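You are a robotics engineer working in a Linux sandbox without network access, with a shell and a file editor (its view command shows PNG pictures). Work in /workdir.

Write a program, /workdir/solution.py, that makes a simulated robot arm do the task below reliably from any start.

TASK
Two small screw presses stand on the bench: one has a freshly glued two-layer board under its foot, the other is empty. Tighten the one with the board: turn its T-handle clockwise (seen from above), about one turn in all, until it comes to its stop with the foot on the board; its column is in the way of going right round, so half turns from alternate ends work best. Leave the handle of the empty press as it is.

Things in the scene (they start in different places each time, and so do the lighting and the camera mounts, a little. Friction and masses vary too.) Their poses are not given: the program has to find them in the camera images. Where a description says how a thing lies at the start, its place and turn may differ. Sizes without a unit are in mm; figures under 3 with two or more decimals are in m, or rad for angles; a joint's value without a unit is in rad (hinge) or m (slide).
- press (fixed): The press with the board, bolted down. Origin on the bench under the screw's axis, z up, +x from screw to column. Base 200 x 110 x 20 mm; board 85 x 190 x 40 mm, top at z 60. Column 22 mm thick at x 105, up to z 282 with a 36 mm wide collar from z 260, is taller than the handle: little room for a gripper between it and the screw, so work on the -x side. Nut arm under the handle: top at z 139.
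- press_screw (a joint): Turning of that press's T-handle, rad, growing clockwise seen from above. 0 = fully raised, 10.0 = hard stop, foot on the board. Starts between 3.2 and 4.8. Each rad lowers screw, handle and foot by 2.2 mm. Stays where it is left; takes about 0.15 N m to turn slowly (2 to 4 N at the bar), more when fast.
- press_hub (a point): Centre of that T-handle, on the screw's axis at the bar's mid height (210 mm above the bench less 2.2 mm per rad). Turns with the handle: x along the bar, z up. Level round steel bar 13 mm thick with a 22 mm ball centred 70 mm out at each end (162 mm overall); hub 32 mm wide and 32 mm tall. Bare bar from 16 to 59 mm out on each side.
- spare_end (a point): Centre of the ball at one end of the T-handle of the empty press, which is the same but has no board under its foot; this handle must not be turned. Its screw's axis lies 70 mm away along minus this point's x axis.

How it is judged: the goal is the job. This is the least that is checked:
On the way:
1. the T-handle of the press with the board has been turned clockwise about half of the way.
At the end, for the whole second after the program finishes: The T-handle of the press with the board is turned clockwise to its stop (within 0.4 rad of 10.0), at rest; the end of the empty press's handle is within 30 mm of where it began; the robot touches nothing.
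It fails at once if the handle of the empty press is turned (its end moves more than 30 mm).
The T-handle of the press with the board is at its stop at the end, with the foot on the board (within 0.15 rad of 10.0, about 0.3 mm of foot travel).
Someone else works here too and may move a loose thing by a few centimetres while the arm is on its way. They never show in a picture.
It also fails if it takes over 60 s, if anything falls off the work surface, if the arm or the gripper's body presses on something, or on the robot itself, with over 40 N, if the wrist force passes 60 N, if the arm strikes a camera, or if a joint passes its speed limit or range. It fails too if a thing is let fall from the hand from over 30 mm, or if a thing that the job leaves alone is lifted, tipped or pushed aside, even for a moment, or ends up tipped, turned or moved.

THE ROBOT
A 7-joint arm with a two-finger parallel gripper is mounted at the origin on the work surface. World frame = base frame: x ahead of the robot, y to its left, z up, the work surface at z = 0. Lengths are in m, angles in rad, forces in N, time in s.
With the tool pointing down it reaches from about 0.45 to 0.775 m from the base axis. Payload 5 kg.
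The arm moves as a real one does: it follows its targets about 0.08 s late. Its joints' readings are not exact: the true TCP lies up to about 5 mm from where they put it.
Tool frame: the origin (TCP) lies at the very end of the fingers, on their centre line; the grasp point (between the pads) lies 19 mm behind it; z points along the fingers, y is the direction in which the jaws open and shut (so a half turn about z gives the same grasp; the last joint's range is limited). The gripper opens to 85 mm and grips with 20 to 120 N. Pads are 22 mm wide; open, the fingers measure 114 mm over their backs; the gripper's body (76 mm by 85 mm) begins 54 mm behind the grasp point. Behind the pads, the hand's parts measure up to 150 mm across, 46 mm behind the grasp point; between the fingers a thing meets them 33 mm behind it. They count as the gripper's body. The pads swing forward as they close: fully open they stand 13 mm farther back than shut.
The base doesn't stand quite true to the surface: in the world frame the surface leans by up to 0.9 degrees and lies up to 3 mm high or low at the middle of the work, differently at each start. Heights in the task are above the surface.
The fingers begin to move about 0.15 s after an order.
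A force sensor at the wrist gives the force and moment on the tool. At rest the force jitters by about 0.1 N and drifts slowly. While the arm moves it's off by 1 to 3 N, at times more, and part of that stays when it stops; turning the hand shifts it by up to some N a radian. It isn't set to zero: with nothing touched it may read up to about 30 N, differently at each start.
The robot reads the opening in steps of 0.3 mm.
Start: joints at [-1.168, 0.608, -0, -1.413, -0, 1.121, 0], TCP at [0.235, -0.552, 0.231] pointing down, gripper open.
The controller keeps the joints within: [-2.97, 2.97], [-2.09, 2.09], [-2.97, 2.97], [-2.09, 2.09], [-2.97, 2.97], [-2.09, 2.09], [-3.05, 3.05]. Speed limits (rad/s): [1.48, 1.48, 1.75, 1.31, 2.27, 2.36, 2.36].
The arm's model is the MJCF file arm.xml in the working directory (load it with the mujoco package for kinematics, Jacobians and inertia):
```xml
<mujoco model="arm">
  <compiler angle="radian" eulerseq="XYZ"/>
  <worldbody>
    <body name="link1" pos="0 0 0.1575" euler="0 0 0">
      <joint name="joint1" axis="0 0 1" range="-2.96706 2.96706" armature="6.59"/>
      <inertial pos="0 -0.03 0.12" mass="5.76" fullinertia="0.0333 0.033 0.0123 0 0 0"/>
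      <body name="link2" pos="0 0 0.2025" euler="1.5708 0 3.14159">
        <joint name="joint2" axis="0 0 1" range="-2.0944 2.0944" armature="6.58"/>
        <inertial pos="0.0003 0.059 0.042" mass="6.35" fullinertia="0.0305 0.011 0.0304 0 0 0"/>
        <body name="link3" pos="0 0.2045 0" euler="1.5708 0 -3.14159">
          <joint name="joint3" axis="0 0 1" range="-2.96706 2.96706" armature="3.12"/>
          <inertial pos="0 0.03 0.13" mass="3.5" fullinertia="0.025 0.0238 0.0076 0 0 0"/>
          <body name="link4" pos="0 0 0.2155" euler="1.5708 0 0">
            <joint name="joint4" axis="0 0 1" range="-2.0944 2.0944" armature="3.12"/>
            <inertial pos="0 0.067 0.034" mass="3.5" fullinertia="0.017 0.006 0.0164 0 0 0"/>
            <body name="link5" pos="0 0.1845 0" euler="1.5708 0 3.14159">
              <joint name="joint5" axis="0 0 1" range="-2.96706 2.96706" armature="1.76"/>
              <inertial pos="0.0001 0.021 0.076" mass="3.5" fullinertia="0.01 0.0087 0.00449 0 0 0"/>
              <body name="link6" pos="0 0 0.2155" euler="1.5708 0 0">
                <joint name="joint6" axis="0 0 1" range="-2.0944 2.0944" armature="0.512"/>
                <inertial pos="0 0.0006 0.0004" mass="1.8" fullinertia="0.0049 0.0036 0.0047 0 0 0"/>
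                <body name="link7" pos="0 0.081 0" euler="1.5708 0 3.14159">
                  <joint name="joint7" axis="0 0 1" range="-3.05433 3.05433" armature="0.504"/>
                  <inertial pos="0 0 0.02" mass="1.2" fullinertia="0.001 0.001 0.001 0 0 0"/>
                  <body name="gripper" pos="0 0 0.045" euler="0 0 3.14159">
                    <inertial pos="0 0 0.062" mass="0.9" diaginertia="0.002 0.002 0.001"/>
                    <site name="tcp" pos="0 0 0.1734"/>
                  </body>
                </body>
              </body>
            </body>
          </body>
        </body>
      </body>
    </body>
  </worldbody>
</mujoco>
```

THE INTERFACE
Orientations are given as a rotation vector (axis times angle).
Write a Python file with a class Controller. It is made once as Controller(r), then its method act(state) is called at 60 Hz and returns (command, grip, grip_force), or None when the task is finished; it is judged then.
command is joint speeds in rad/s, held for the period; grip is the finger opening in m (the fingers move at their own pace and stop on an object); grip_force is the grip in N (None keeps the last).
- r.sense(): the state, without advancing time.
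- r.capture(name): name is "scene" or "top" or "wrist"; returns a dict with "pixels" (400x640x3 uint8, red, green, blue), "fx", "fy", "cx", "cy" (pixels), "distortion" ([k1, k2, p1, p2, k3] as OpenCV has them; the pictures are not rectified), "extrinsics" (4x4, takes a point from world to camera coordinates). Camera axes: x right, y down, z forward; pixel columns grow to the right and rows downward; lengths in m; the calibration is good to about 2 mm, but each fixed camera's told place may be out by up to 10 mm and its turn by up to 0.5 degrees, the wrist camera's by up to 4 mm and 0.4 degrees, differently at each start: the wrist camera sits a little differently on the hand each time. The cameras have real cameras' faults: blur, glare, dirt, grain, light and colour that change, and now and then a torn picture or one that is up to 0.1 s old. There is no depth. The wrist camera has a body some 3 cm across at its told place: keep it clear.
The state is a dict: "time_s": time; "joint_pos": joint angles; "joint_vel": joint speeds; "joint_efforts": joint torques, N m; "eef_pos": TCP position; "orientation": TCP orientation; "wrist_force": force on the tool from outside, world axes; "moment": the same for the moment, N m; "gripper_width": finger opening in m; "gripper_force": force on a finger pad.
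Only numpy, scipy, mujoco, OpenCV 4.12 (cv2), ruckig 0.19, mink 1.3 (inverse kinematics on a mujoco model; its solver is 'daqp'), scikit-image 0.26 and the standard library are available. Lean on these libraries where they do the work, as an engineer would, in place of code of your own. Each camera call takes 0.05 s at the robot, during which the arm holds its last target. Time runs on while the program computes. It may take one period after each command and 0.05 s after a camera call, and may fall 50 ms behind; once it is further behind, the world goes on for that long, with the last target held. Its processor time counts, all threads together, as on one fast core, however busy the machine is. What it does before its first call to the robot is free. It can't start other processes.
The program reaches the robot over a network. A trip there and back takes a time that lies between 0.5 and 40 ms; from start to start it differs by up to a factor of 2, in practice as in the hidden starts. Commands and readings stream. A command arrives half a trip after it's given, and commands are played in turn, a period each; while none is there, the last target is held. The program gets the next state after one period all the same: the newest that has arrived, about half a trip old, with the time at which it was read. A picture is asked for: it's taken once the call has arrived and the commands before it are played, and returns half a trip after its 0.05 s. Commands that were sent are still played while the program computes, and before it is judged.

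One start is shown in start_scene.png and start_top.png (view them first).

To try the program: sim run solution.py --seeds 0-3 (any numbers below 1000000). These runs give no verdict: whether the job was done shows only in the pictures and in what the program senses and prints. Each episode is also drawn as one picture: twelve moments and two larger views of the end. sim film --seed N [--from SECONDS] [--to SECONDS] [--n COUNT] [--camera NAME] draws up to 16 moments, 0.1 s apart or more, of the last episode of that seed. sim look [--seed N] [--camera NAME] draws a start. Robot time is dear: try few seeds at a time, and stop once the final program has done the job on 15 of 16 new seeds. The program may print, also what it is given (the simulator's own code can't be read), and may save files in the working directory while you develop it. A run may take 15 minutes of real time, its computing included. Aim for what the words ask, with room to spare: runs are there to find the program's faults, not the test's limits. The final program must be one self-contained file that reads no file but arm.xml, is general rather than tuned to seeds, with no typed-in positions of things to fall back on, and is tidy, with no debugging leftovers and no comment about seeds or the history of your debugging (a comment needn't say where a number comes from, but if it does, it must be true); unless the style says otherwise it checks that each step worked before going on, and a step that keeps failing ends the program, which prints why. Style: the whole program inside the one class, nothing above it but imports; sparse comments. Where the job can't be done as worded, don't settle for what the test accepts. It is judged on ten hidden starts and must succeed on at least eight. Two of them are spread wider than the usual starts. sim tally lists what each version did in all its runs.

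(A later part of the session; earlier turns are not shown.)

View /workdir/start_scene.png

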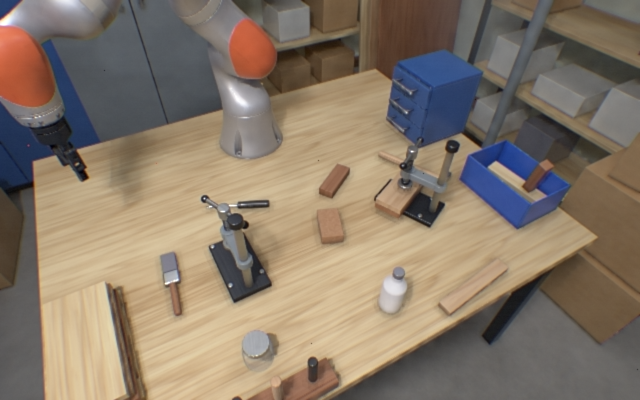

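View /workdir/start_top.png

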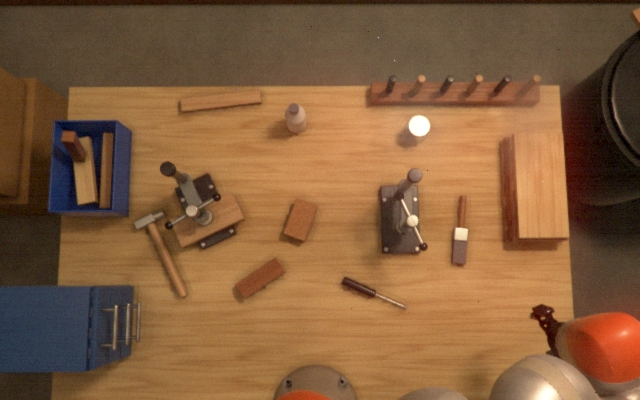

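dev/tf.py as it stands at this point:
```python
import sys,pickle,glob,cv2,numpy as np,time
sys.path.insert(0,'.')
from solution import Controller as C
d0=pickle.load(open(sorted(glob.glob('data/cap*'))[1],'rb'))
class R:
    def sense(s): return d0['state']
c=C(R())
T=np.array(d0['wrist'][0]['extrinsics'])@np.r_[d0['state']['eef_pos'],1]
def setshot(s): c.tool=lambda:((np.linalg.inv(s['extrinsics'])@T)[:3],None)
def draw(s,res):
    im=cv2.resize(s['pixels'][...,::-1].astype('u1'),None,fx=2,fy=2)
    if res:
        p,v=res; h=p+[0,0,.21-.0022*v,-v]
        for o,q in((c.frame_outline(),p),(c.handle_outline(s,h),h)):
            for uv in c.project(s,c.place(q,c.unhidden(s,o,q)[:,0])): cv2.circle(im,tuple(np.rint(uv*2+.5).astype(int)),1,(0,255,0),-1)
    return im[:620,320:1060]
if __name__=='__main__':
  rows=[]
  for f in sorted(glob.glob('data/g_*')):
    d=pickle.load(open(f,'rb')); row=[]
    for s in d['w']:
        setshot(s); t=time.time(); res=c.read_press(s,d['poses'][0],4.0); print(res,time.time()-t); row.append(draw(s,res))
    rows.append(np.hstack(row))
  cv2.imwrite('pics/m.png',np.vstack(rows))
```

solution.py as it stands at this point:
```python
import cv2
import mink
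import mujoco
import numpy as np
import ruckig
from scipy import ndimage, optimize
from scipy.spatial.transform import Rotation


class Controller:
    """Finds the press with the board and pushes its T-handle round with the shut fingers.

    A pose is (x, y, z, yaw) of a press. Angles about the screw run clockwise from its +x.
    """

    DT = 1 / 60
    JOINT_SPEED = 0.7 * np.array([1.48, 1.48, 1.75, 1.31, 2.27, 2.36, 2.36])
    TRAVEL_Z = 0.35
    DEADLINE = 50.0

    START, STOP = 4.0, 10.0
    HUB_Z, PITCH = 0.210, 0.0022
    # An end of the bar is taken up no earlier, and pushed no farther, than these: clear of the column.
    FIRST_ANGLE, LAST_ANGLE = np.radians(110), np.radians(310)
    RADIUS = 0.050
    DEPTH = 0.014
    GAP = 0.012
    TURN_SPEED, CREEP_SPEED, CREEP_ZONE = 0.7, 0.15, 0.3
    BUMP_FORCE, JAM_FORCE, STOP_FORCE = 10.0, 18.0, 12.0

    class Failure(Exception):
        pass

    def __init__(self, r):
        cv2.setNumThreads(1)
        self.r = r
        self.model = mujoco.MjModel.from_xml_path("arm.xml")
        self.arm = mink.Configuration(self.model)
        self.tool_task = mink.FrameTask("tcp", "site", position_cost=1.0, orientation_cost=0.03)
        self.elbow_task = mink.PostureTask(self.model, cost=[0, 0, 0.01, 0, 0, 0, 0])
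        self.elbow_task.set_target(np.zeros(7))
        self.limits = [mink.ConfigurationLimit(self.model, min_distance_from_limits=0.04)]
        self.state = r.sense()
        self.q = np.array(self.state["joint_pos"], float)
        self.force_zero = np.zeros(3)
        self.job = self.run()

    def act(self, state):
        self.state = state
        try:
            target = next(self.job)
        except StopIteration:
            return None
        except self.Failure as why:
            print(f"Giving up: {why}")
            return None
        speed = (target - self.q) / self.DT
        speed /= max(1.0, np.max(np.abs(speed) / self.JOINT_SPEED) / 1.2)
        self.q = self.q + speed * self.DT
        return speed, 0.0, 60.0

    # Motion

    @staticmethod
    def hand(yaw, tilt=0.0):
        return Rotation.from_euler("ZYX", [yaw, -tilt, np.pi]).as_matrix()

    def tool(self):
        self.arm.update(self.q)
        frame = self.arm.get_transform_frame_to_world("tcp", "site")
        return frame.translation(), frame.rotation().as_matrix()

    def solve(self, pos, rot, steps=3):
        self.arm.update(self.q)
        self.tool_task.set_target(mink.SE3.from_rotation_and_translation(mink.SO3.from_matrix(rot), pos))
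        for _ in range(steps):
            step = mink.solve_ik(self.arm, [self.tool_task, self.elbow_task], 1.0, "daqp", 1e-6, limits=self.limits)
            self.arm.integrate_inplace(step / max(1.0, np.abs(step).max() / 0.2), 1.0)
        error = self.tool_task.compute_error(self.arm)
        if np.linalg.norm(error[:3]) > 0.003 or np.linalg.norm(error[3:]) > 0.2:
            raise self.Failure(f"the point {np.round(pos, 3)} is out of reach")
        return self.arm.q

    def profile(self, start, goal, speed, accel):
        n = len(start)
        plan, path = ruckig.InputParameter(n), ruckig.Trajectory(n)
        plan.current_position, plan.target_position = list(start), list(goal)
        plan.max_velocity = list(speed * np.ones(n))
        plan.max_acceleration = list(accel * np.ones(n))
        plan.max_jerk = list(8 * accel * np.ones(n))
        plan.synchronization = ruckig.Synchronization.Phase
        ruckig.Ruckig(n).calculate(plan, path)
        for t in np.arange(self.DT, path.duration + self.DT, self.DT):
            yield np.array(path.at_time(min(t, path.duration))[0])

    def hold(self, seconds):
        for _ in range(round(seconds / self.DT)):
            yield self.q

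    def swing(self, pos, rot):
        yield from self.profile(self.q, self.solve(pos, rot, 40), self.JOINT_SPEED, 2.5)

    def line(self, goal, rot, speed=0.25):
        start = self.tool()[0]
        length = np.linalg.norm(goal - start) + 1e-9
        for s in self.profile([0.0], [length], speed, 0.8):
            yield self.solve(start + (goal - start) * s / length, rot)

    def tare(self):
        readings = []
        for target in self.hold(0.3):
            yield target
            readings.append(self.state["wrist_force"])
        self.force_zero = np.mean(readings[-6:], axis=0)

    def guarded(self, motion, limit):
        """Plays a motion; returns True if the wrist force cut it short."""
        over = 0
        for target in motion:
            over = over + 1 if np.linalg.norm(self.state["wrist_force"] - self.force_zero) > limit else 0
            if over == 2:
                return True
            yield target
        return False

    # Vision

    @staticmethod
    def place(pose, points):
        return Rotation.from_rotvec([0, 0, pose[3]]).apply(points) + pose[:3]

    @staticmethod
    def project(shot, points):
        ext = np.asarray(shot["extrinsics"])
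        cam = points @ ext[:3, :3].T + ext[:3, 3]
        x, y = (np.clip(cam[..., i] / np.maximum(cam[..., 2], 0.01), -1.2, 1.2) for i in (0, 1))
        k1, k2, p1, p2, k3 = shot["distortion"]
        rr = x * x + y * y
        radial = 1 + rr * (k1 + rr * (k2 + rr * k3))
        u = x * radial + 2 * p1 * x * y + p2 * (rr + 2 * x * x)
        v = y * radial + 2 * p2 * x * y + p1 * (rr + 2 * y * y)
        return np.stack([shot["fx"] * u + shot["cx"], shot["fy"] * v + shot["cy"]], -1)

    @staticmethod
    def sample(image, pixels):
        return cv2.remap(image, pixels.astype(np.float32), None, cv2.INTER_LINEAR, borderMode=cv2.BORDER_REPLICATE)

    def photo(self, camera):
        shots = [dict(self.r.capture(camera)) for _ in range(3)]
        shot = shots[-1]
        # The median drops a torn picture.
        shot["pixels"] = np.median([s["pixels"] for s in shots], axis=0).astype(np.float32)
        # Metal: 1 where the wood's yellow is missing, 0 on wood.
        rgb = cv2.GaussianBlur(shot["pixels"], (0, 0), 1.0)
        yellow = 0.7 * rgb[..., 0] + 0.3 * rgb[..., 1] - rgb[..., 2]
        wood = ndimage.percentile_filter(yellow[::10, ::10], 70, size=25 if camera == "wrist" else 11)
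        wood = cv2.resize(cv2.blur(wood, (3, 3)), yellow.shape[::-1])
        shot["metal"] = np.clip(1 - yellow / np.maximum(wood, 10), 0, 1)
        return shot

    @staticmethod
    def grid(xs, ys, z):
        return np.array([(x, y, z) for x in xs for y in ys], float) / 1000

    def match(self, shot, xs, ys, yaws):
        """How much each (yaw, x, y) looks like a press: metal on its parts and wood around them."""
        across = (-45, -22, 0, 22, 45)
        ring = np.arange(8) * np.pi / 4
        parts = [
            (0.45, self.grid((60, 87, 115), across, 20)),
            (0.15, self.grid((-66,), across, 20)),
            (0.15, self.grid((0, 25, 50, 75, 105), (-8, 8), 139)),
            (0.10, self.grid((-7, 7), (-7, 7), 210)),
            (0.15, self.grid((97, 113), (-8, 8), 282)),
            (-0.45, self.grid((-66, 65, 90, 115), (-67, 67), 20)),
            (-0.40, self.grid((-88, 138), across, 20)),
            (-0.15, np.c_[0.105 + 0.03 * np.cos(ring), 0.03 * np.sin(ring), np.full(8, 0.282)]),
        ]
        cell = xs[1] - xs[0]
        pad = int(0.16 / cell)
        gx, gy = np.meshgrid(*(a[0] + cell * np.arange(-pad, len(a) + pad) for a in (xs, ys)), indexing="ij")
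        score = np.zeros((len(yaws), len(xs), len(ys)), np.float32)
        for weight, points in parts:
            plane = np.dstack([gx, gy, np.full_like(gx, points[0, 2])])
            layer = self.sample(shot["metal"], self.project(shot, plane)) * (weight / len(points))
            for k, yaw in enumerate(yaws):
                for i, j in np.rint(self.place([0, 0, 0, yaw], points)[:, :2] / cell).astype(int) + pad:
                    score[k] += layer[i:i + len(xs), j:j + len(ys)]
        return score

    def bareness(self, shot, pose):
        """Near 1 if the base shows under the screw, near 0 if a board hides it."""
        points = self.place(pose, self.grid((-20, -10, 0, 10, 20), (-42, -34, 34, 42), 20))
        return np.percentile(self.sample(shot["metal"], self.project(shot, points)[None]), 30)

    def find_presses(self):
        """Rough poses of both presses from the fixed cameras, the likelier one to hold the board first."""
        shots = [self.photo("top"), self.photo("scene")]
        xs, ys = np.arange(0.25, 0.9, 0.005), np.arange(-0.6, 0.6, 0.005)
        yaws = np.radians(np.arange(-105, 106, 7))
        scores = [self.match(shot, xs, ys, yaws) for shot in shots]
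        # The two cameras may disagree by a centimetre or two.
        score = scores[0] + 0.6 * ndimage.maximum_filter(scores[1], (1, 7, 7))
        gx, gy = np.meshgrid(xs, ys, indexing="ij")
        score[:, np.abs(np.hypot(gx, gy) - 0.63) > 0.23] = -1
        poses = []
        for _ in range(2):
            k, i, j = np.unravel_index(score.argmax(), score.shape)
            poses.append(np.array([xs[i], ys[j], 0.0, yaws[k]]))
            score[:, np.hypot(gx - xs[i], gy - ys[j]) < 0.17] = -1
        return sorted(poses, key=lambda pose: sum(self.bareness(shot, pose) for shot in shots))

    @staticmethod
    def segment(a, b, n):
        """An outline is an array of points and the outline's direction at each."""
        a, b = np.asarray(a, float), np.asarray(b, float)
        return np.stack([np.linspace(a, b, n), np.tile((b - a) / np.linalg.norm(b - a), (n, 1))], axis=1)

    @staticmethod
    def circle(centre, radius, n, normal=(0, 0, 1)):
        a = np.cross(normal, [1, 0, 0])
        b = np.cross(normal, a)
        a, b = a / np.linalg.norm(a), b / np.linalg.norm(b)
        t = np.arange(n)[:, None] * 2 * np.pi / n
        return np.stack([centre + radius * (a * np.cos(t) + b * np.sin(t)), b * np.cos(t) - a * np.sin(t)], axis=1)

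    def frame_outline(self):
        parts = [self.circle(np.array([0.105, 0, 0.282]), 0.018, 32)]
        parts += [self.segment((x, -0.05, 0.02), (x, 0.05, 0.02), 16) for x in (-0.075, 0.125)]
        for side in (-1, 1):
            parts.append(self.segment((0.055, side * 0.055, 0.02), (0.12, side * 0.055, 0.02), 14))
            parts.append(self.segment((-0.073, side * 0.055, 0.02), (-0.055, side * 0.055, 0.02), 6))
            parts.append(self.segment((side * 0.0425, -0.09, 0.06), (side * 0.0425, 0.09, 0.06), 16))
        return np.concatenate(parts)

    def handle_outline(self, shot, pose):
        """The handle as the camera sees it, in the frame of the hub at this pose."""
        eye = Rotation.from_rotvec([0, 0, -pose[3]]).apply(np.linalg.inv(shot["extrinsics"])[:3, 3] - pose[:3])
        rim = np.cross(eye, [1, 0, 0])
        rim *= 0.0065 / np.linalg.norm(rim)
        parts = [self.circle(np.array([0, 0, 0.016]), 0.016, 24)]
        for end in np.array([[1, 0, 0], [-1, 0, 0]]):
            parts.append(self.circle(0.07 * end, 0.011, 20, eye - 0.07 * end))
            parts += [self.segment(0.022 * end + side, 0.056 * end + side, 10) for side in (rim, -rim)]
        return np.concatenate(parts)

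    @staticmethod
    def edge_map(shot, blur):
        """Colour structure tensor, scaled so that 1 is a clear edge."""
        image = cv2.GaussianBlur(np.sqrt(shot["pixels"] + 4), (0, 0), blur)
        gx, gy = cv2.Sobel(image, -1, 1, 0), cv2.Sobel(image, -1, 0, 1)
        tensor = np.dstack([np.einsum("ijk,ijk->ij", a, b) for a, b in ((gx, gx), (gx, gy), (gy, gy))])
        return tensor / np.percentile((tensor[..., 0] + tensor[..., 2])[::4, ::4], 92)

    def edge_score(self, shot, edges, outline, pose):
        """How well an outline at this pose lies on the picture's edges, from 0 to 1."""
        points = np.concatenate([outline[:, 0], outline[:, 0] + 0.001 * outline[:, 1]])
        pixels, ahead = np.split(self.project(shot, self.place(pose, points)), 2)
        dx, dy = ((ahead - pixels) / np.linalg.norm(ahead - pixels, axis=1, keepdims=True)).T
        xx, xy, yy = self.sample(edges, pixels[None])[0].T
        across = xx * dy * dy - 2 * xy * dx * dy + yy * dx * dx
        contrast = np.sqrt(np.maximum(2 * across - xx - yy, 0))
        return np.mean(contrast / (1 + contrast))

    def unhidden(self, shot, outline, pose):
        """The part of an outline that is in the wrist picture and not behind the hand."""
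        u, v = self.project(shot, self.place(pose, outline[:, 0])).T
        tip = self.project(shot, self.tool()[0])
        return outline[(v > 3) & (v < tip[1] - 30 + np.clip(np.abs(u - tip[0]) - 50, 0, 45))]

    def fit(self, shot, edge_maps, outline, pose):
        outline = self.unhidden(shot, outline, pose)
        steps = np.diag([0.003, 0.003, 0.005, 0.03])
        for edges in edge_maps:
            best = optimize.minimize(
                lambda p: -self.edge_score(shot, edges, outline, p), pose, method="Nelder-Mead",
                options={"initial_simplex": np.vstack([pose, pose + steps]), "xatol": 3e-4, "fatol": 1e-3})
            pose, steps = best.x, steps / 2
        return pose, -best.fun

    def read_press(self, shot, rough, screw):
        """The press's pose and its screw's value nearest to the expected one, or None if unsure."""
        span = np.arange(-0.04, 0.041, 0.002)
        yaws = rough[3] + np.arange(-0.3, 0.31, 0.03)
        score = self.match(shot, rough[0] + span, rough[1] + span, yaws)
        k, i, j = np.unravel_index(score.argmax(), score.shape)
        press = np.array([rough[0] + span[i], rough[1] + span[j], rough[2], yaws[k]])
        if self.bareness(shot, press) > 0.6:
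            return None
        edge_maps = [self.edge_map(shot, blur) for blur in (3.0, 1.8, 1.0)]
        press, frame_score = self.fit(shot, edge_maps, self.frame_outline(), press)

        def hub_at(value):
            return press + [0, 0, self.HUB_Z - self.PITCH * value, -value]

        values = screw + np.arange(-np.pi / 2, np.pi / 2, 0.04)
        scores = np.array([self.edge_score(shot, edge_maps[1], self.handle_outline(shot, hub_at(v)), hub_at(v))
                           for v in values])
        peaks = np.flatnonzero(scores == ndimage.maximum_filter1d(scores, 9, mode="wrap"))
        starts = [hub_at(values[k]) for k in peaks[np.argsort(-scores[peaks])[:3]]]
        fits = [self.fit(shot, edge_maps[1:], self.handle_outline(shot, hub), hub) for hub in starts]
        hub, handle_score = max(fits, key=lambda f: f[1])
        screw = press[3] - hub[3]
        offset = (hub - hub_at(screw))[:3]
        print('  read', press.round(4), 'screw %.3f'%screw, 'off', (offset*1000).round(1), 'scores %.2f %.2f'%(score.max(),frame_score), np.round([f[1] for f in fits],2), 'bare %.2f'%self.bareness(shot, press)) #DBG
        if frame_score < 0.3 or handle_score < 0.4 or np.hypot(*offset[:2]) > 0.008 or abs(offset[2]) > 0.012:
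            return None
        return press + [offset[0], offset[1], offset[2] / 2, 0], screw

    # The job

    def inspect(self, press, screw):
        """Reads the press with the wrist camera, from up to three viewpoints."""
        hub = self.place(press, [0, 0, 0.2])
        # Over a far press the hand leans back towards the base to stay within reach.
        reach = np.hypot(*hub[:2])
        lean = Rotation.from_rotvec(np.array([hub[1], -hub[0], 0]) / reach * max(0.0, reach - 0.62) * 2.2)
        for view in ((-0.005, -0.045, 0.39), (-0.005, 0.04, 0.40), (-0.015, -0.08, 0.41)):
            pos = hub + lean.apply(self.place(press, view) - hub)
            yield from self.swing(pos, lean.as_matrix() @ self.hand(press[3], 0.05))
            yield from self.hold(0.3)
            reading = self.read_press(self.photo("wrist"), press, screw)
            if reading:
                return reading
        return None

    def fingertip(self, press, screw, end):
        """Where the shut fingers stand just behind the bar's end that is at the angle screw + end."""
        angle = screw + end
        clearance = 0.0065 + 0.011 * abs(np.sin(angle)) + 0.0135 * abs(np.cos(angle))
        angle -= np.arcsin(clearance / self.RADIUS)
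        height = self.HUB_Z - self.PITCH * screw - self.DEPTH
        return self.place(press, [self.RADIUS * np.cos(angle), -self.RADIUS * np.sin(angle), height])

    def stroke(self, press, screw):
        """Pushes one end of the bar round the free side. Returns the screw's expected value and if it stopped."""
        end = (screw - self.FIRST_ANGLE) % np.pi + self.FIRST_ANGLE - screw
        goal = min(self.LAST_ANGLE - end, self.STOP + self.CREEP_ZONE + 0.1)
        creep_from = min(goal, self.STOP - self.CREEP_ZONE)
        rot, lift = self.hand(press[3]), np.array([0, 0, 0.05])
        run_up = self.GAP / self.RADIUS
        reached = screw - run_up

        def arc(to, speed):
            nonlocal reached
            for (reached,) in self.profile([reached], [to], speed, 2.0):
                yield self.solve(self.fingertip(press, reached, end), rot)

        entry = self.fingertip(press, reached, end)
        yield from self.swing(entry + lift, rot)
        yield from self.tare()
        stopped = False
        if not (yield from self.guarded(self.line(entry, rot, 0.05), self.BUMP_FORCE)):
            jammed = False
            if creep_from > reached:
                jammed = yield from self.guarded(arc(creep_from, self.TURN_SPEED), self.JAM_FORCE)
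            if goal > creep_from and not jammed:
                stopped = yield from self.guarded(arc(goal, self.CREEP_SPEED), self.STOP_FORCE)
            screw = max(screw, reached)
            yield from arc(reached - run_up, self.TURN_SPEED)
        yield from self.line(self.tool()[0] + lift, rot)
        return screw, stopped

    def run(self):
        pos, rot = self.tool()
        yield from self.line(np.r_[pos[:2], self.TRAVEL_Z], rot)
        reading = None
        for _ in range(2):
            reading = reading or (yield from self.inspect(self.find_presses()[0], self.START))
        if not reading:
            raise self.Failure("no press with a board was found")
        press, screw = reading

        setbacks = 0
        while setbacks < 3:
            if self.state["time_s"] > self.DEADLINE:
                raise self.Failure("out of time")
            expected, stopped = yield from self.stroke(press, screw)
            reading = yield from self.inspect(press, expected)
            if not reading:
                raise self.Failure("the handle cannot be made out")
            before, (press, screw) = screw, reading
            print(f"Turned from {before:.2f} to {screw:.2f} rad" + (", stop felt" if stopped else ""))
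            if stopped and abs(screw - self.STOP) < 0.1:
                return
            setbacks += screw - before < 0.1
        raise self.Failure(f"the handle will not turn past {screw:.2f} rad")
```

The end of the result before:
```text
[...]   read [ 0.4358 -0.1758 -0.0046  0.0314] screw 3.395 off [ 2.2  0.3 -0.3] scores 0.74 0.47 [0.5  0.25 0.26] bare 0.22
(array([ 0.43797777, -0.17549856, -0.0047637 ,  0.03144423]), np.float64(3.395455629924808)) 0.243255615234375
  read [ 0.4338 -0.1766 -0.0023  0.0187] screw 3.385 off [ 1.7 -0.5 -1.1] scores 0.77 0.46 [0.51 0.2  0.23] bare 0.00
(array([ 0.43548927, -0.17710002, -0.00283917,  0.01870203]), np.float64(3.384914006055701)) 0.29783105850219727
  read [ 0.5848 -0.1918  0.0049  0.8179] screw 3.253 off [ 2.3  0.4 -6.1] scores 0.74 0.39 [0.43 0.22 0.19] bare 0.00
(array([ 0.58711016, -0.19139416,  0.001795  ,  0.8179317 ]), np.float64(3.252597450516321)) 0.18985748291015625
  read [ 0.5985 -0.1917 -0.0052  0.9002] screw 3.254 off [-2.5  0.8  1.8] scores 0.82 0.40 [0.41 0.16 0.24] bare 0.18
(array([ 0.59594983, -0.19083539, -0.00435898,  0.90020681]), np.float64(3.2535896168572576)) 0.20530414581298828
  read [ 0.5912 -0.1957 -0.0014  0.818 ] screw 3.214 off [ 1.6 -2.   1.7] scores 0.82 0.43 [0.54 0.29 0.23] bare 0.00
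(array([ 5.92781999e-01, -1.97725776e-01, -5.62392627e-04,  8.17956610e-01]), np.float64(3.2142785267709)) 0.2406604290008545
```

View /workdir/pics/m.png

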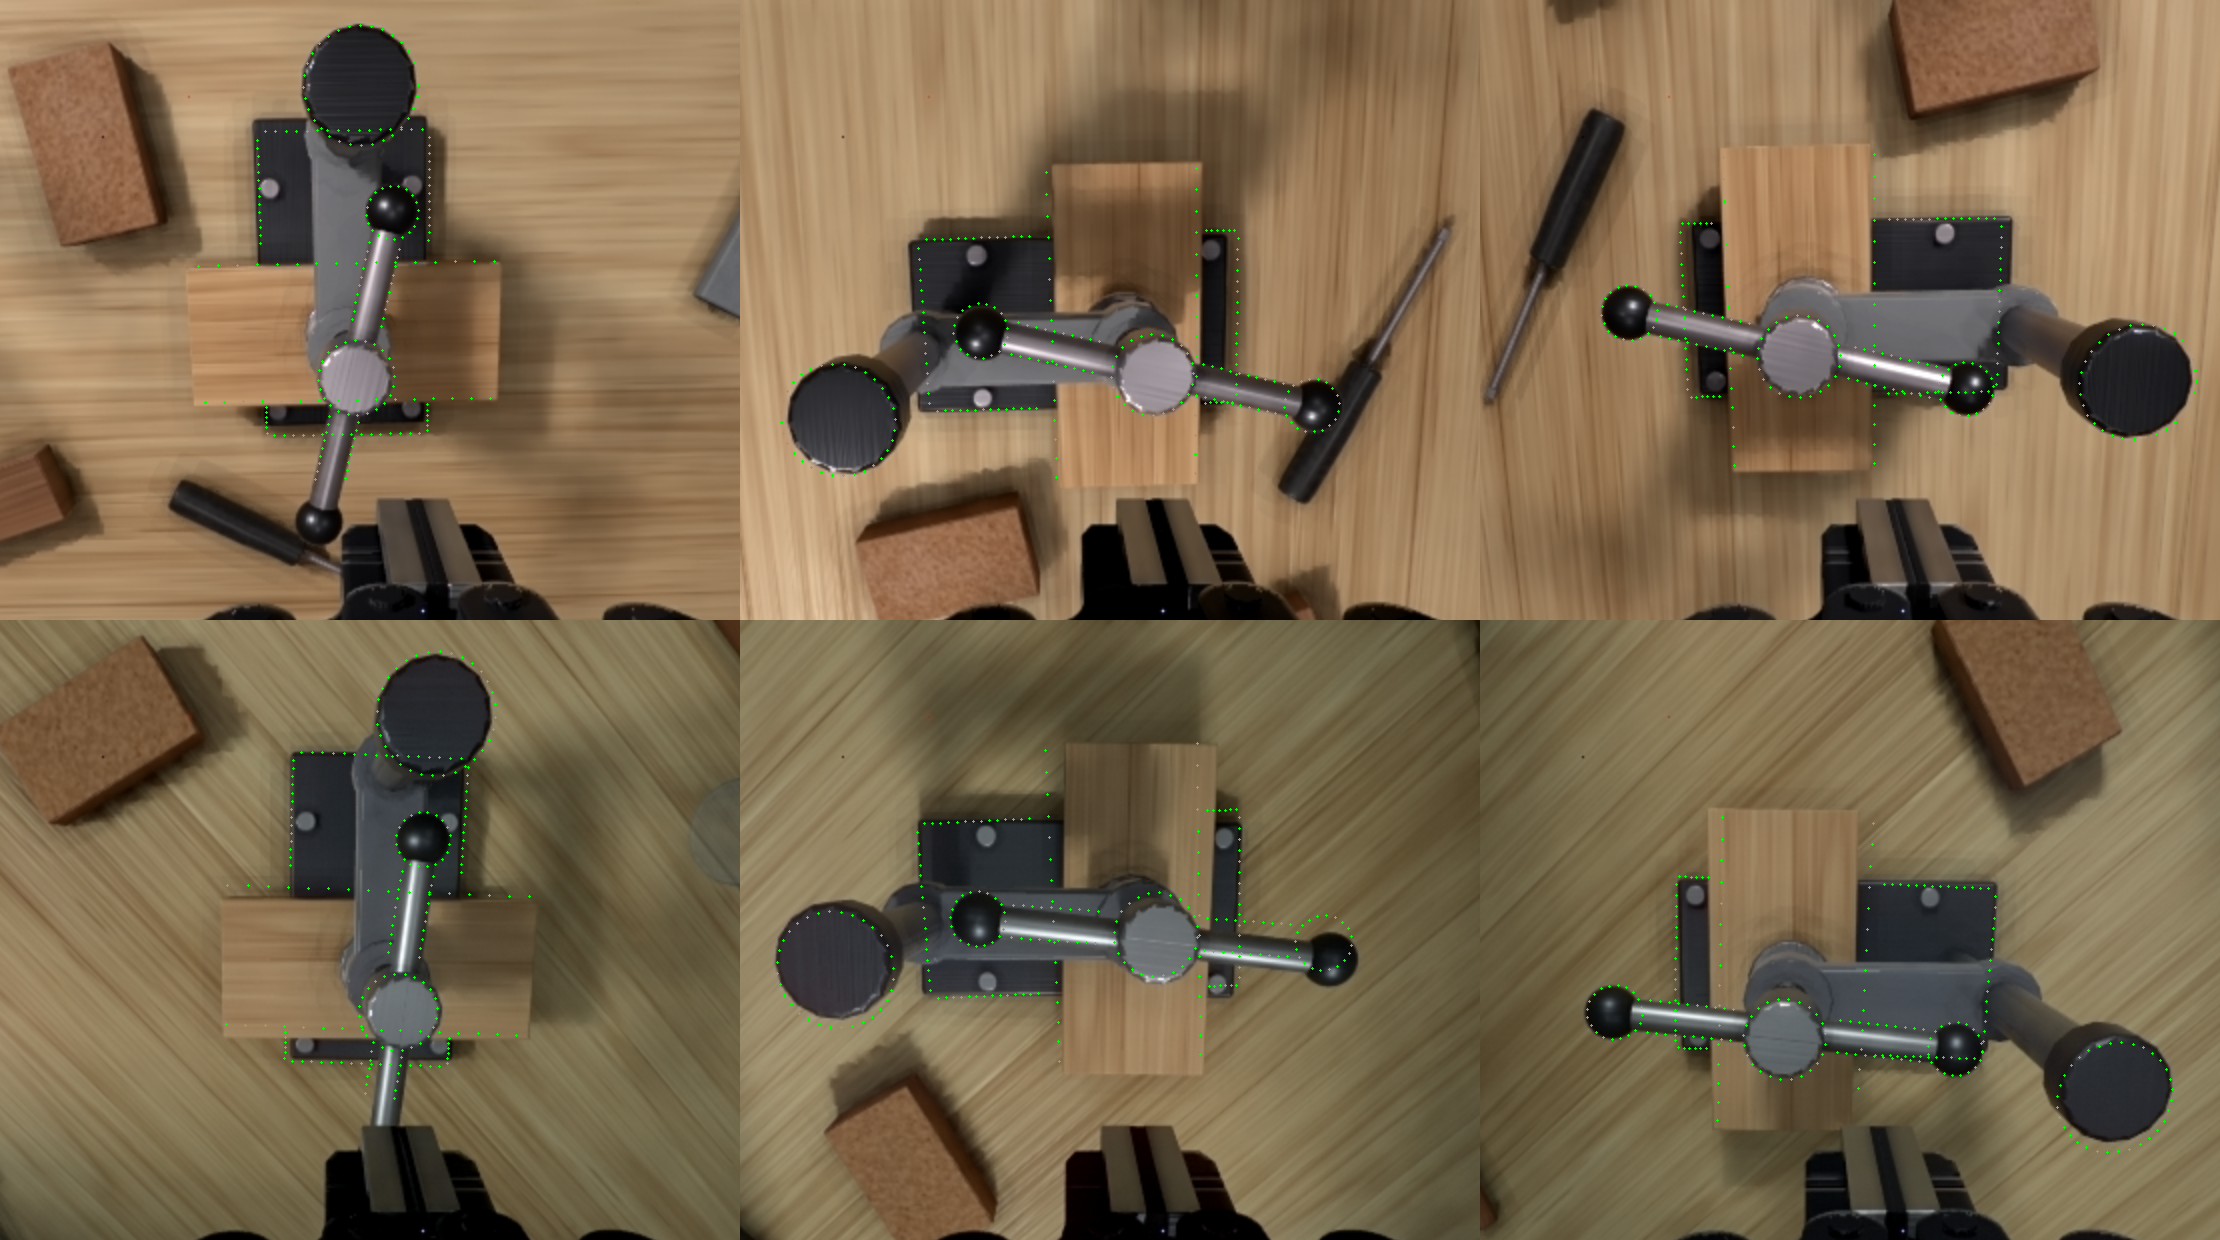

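```bash
cd /workdir; python - <<'E'
s=open('solution.py').read()
s=s.replace("for x in (-0.075, 0.125)","for x in (-0.07, 0.13)").replace("(0.12, side * 0.055, 0.02), 14","(0.125, side * 0.055, 0.02), 14").replace("(-0.073, side * 0.055, 0.02), (-0.055,","(-0.068, side * 0.055, 0.02), (-0.052,")
s=s.replace("self.grid((60, 87, 115), across","self.grid((60, 90, 120), across").replace("self.grid((-66,), across","self.grid((-61,), across").replace("self.grid((-66, 65, 90, 115), (-67","self.grid((-61, 65, 90, 120), (-67").replace("(-88, 138)","(-82, 142)")
s=s.replace("0.011, 20, eye","0.011, 28, eye").replace("0.056 * end + side, 10)","0.056 * end + side, 5)").replace("0.016]), 0.016, 24)","0.016]), 0.016, 28)")
s=s.replace("for blur in (3.0, 1.8, 1.0)","for blur in (3.0, 1.8, 1.0)")
open('solution.py','w').write(s)
E
sed -i 's/im\[:620,320:1060\]/im[:560,320:1060]/' dev/tf.py; python dev/tf.py
```

View /workdir/pics/m.png

```text
  read [ 0.4342 -0.1747 -0.0023  0.0175] screw 3.367 off [ 2.4 -2.1 -4.3] scores 0.69 0.48 [0.45 0.35 0.23] bare 0.00
(array([ 0.4365698 , -0.17677177, -0.00448033,  0.01748098]), np.float64(3.367437960700525)) 0.22104787826538086
  read [ 0.4358 -0.1747 -0.0048  0.0213] screw 3.379 off [ 1.6 -0.4  1.2] scores 0.76 0.50 [0.48 0.28 0.27] bare 0.22
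(array([ 0.43738626, -0.17509482, -0.0042658 ,  0.02127178]), np.float64(3.3793214215028278)) 0.16833806037902832
  read [ 0.4339 -0.1765 -0.0025  0.019 ] screw 3.383 off [ 1.3 -0.7 -2. ] scores 0.77 0.47 [0.51 0.29 0.25] bare 0.00
(array([ 0.43526595, -0.17724008, -0.00350474,  0.01899521]), np.float64(3.3834278136968026)) 0.1780567169189453
  read [ 0.5905 -0.1966  0.0046  0.8881] screw 3.268 off [ 0.3  3.  -9.1] scores 0.75 0.44 [0.53 0.37 0.27] bare 0.00
(array([ 5.90777990e-01, -1.93560774e-01,  6.70779636e-05,  8.88106829e-01]), np.float64(3.268022415038369)) 0.2148125171661377
  read [ 0.5915 -0.1922  0.0044  0.8351] screw 3.234 off [ 1.7  2.5 -2.4] scores 0.81 0.47 [0.53 0.28 0.2 ] bare 0.18
(array([ 0.59323453, -0.18965915,  0.00323656,  0.83511326]), np.float64(3.2337022761112646)) 0.19319486618041992
  read [ 0.5889 -0.1992  0.0048  0.8487] screw 3.250 off [ 4.1  1.  -3.4] scores 0.81 0.47 [0.55 0.23 0.28] bare 0.00
(array([ 0.59297487, -0.19817213,  0.00315179,  0.84874415]), np.float64(3.2501528277597944)) 0.18489837646484375
```

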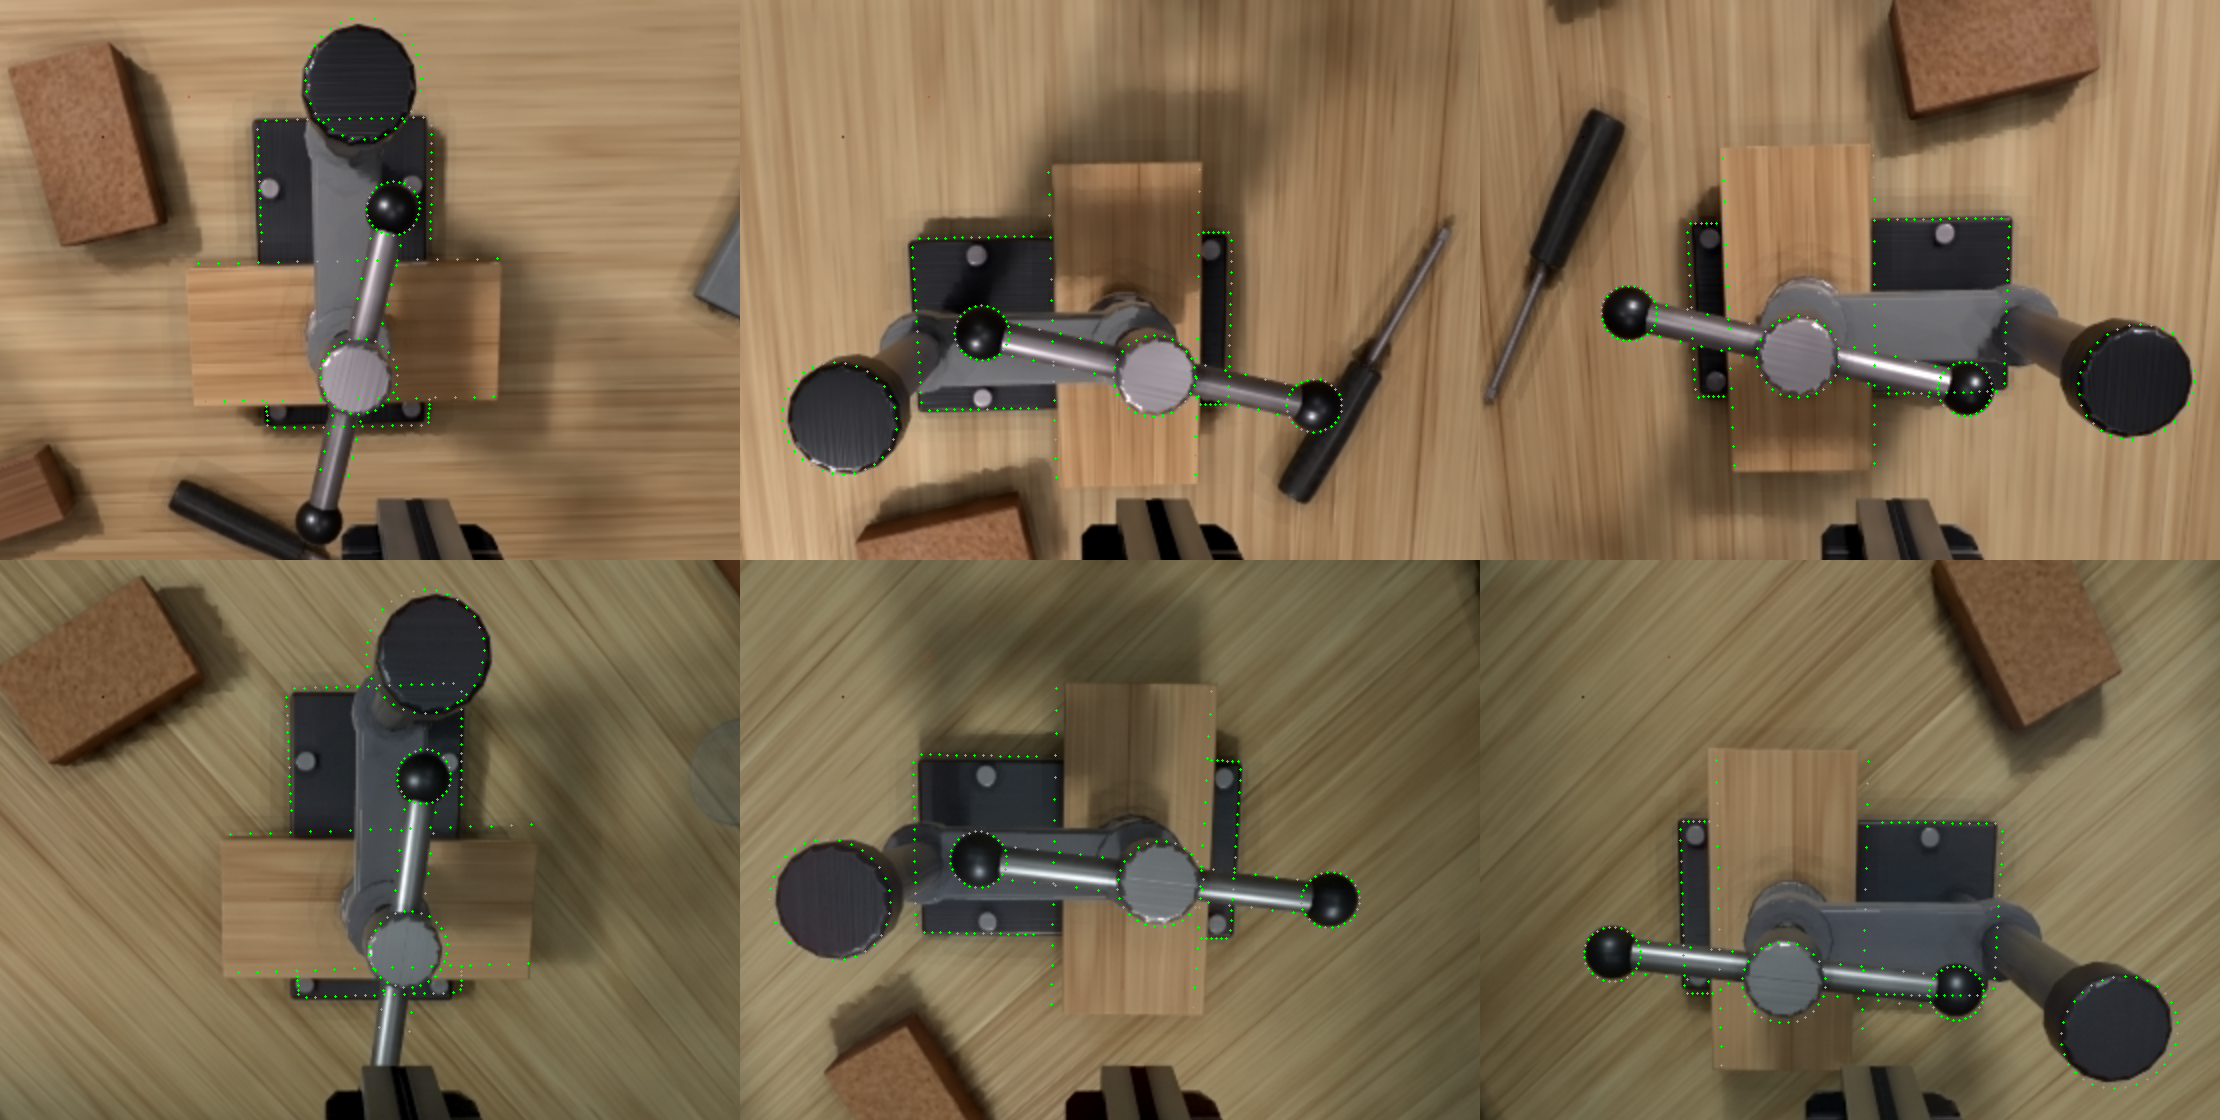

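```bash
cd /workdir; python - <<'E'
s=open('solution.py').read()
a=s.index("    def frame_outline"); b=s.index("    def handle_outline")
s=s[:a]+'''    def frame_outline(self):
        parts = [self.circle(np.array([0.105, 0, 0.282]), 0.018, 12)]
        for side in (-1, 1):
            parts.append(self.segment((0.055, side * 0.055, 0.02), (0.126, side * 0.055, 0.02), 16))
            parts.append(self.segment((-0.067, side * 0.055, 0.02), (-0.054, side * 0.055, 0.02), 6))
            parts += [self.segment((x, side * 0.015, 0.02), (x, side * 0.052, 0.02), 10) for x in (-0.07, 0.13)]
        return np.concatenate(parts)

'''+s[b:]
open('solution.py','w').write(s)
E
python dev/tf.py | grep read
cat > dev/wrap.py <<'E'

import pickle,time
Base=Controller
class Controller(Base):
    def __init__(s,r):
        s.log=[]; s.reads=[]; super().__init__(r)
    def read_press(s,shot,rough,screw):
        res=super().read_press(shot,rough,screw)
        s.reads.append((dict(shot,pixels=shot['pixels'].astype('u1'),metal=shot['metal'].astype('f2')),rough,screw,res)); return res
    def act(s,st):
        out=super().act(st)
        s.log.append(np.r_[st['time_s'],st['eef_pos'],np.array(st['wrist_force'])-s.force_zero,s.q,st['joint_pos'],st['gripper_width']])
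        if out is None:
            n='data/r_%d.pkl'%(time.time()*1000); print(n); pickle.dump((np.array(s.log),s.reads),open(n,'wb'))
        return out
E
cat solution.py dev/wrap.py > dev/run.py; sim run dev/run.py --seeds 0-1
cat > dev/pl.py <<'E'
import pickle,sys,glob,numpy as np,cv2
fs=sorted(glob.glob('data/r_*'))[-int(sys.argv[1]):]; out=[]
for f in fs:
    L,_=pickle.load(open(f,'rb')); im=np.full((300,1600,3),255,'u1')
    for v in range(-10,41,10): cv2.line(im,(0,230-v*5),(1600,230-v*5),(220,220,220)); cv2.putText(im,str(v),(0,230-v*5),0,.4,(0,0,0))
    for t in range(0,45,5): cv2.putText(im,str(t),(t*38,295),0,.4,(0,0,0))
    for y,c in((np.hypot(L[:,4],L[:,5]),(0,0,255)),(L[:,6],(255,0,0)),(L[:,3]*100,(0,150,0))):
        cv2.polylines(im,[np.c_[L[:,0]*38,230-y*5].astype('i4')],False,c)
    cv2.putText(im,f,(600,15),0,.5,(0,0,0)); out.append(im)
cv2.imwrite('pics/p.png',np.vstack(out))
E
python dev/pl.py 2
```

View /workdir/pics/p.png

```text
  read [ 0.4355 -0.1737  0.0041  0.0188] screw 3.374 off [ -0.4  -2.3 -15.8] scores 0.69 0.48 [0.48 0.31 0.38] bare 0.00
  read [ 0.441  -0.1716 -0.0006 -0.0073] screw 3.264 off [-2.1  1.7 -1.3] scores 0.76 0.47 [0.33 0.22 0.28] bare 0.18
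  read [ 0.437  -0.177  -0.007   0.0187] screw 3.384 off [-1.3 -0.5  2.6] scores 0.77 0.53 [0.52 0.29 0.23] bare 0.00
  read [ 0.5893 -0.1956  0.0022  0.8716] screw 3.251 off [ 1.5  2.  -6.6] scores 0.75 0.52 [0.53 0.35 0.33] bare 0.00
  read [ 5.964e-01 -1.940e-01  7.000e-04  8.931e-01] screw 3.292 off [-3.2  4.3  1.5] scores 0.81 0.42 [0.53 0.22 0.22] bare 0.18
  read [ 0.5904 -0.1991  0.0017  0.8476] screw 3.248 off [2.3 1.1 1. ] scores 0.81 0.53 [0.54 0.34 0.29] bare 0.00
seed 0: ran (34.39 s, 0.68 s of it while the program computed)
  peaks (forces smoothed over 0.04 s; joint_speed as a share of its limit): {'wrist_N': 16.62, 'joint_speed': 0.7}
  printed:
      read [ 0.5881  0.2011  0.0025 -0.3731] screw 4.706 off [ 2.1 -3.9  5.9] scores 0.73 0.47 [0.52 0.25 0.23] bare 0.00
      read [ 0.5904  0.2018  0.0094 -0.388 ] screw 5.193 off [-0.4 -3.9 -2.6] scores 0.72 0.47 [0.55 0.26 0.2 ] bare 0.00
    Turned from 4.71 to 5.19 rad
      read [ 0.5885  0.2003  0.0034 -0.3666] screw 8.356 off [ 1.3 -2.4  3.2] scores 0.71 0.48 [0.55 0.25 0.21] bare 0.00
    Turned from 5.19 to 8.36 rad
      read [ 0.5892  0.2019  0.0031 -0.3862] screw 9.961 off [ 2.8 -2.9  3. ] scores 0.70 0.48 [0.41 0.2  0.26] bare 0.00
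    Turned from 8.36 to 9.96 rad, stop felt
    data/r_1799217228110.pkl
seed 1: ran (36.52 s, 0.64 s of it while the program computed)
  peaks (forces smoothed over 0.04 s; joint_speed as a share of its limit): {'wrist_N': 16.15, 'joint_speed': 0.7}
  printed:
      read [ 0.5861 -0.1955  0.0016  0.8453] screw 3.233 off [ 2.6  1.1 -6.2] scores 0.72 0.57 [0.53 0.27 0.23] bare 0.00
      read [ 0.5858 -0.1961  0.0046  0.841 ] screw 5.214 off [ 1.2  1.3 -3.7] scores 0.78 0.53 [0.61 0.34 0.21] bare 0.09
    Turned from 3.23 to 5.21 rad
      read [ 5.854e-01 -1.957e-01  7.000e-04  8.455e-01] screw 8.329 off [ 1.8  1.1 -0.2] scores 0.74 0.56 [0.61 0.27 0.31] bare 0.02
    Turned from 5.21 to 8.33 rad
      read [ 0.5875 -0.1976  0.0021  0.8646] screw 10.017 off [-0.8  3.1 -0.9] scores 0.74 0.55 [0.5  0.28 0.29] bare 0.05
    Turned from 8.33 to 10.02 rad, stop felt
    data/r_1799217235472.pkl
seed 0 drawn, picture: /workdir/pics/film_8_0.png
seed 1 drawn, picture: /workdir/pics/film_8_1.png
2 run
```

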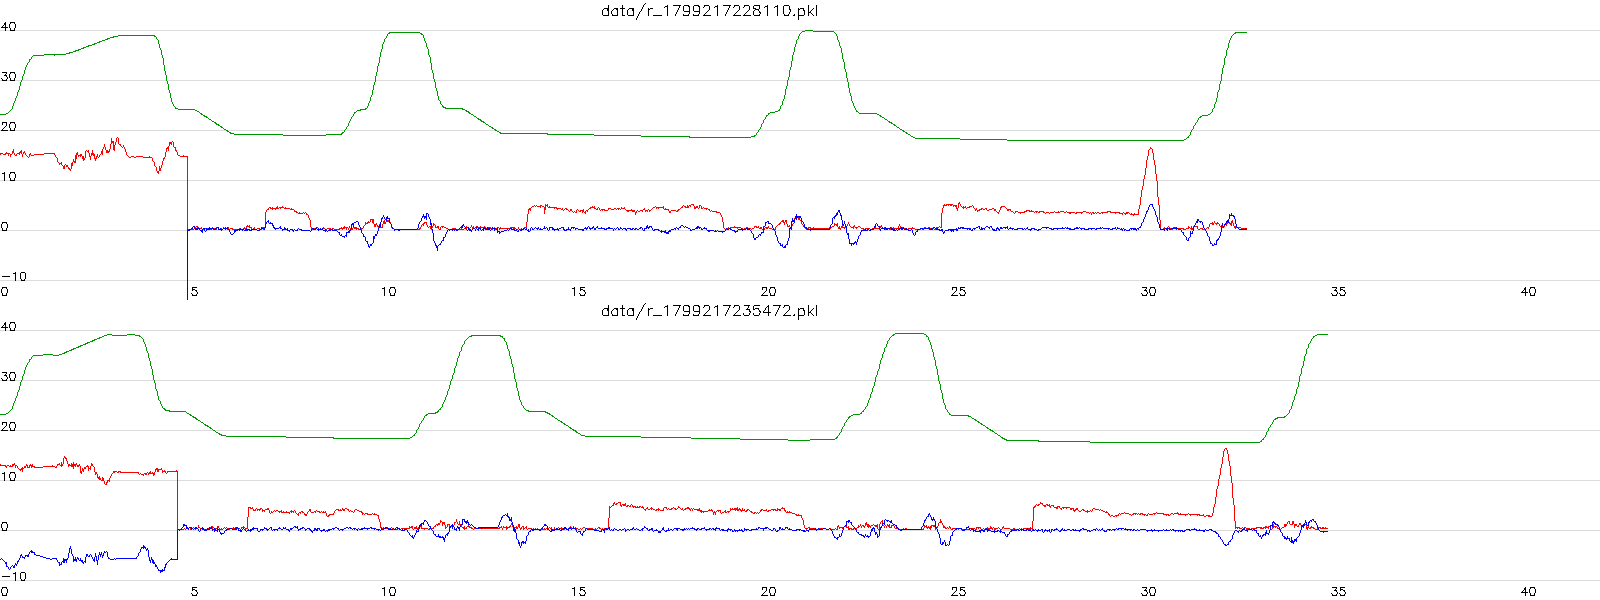

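View /workdir/pics/film_8_1.png

```bash
cd /workdir; cat > dev/tr.py <<'E'
import sys; sys.path.insert(0,'dev')
from tf import *
out=[]
for f in sorted(glob.glob('data/r_*'))[-int(sys.argv[1]):]:
    L,R_=pickle.load(open(f,'rb')); print(f)
    for s,rough,v,res in R_:
        s=dict(s,pixels=s['pixels'].astype('f4'),metal=s['metal'].astype('f4')); setshot(s)
        out.append(cv2.resize(draw(s,c.read_press(s,rough,v)),None,fx=.7,fy=.7,interpolation=cv2.INTER_AREA))
while len(out)%4: out.append(out[0]*0)
cv2.imwrite('pics/m.png',np.vstack([np.hstack(out[i:i+4]) for i in range(0,len(out),4)]))
E
sed -i 's/im\[:560,320:1060\]/im[:620,200:900]/' dev/tf.py; python dev/tr.py 2 >/dev/null
```

View /workdir/pics/m.png

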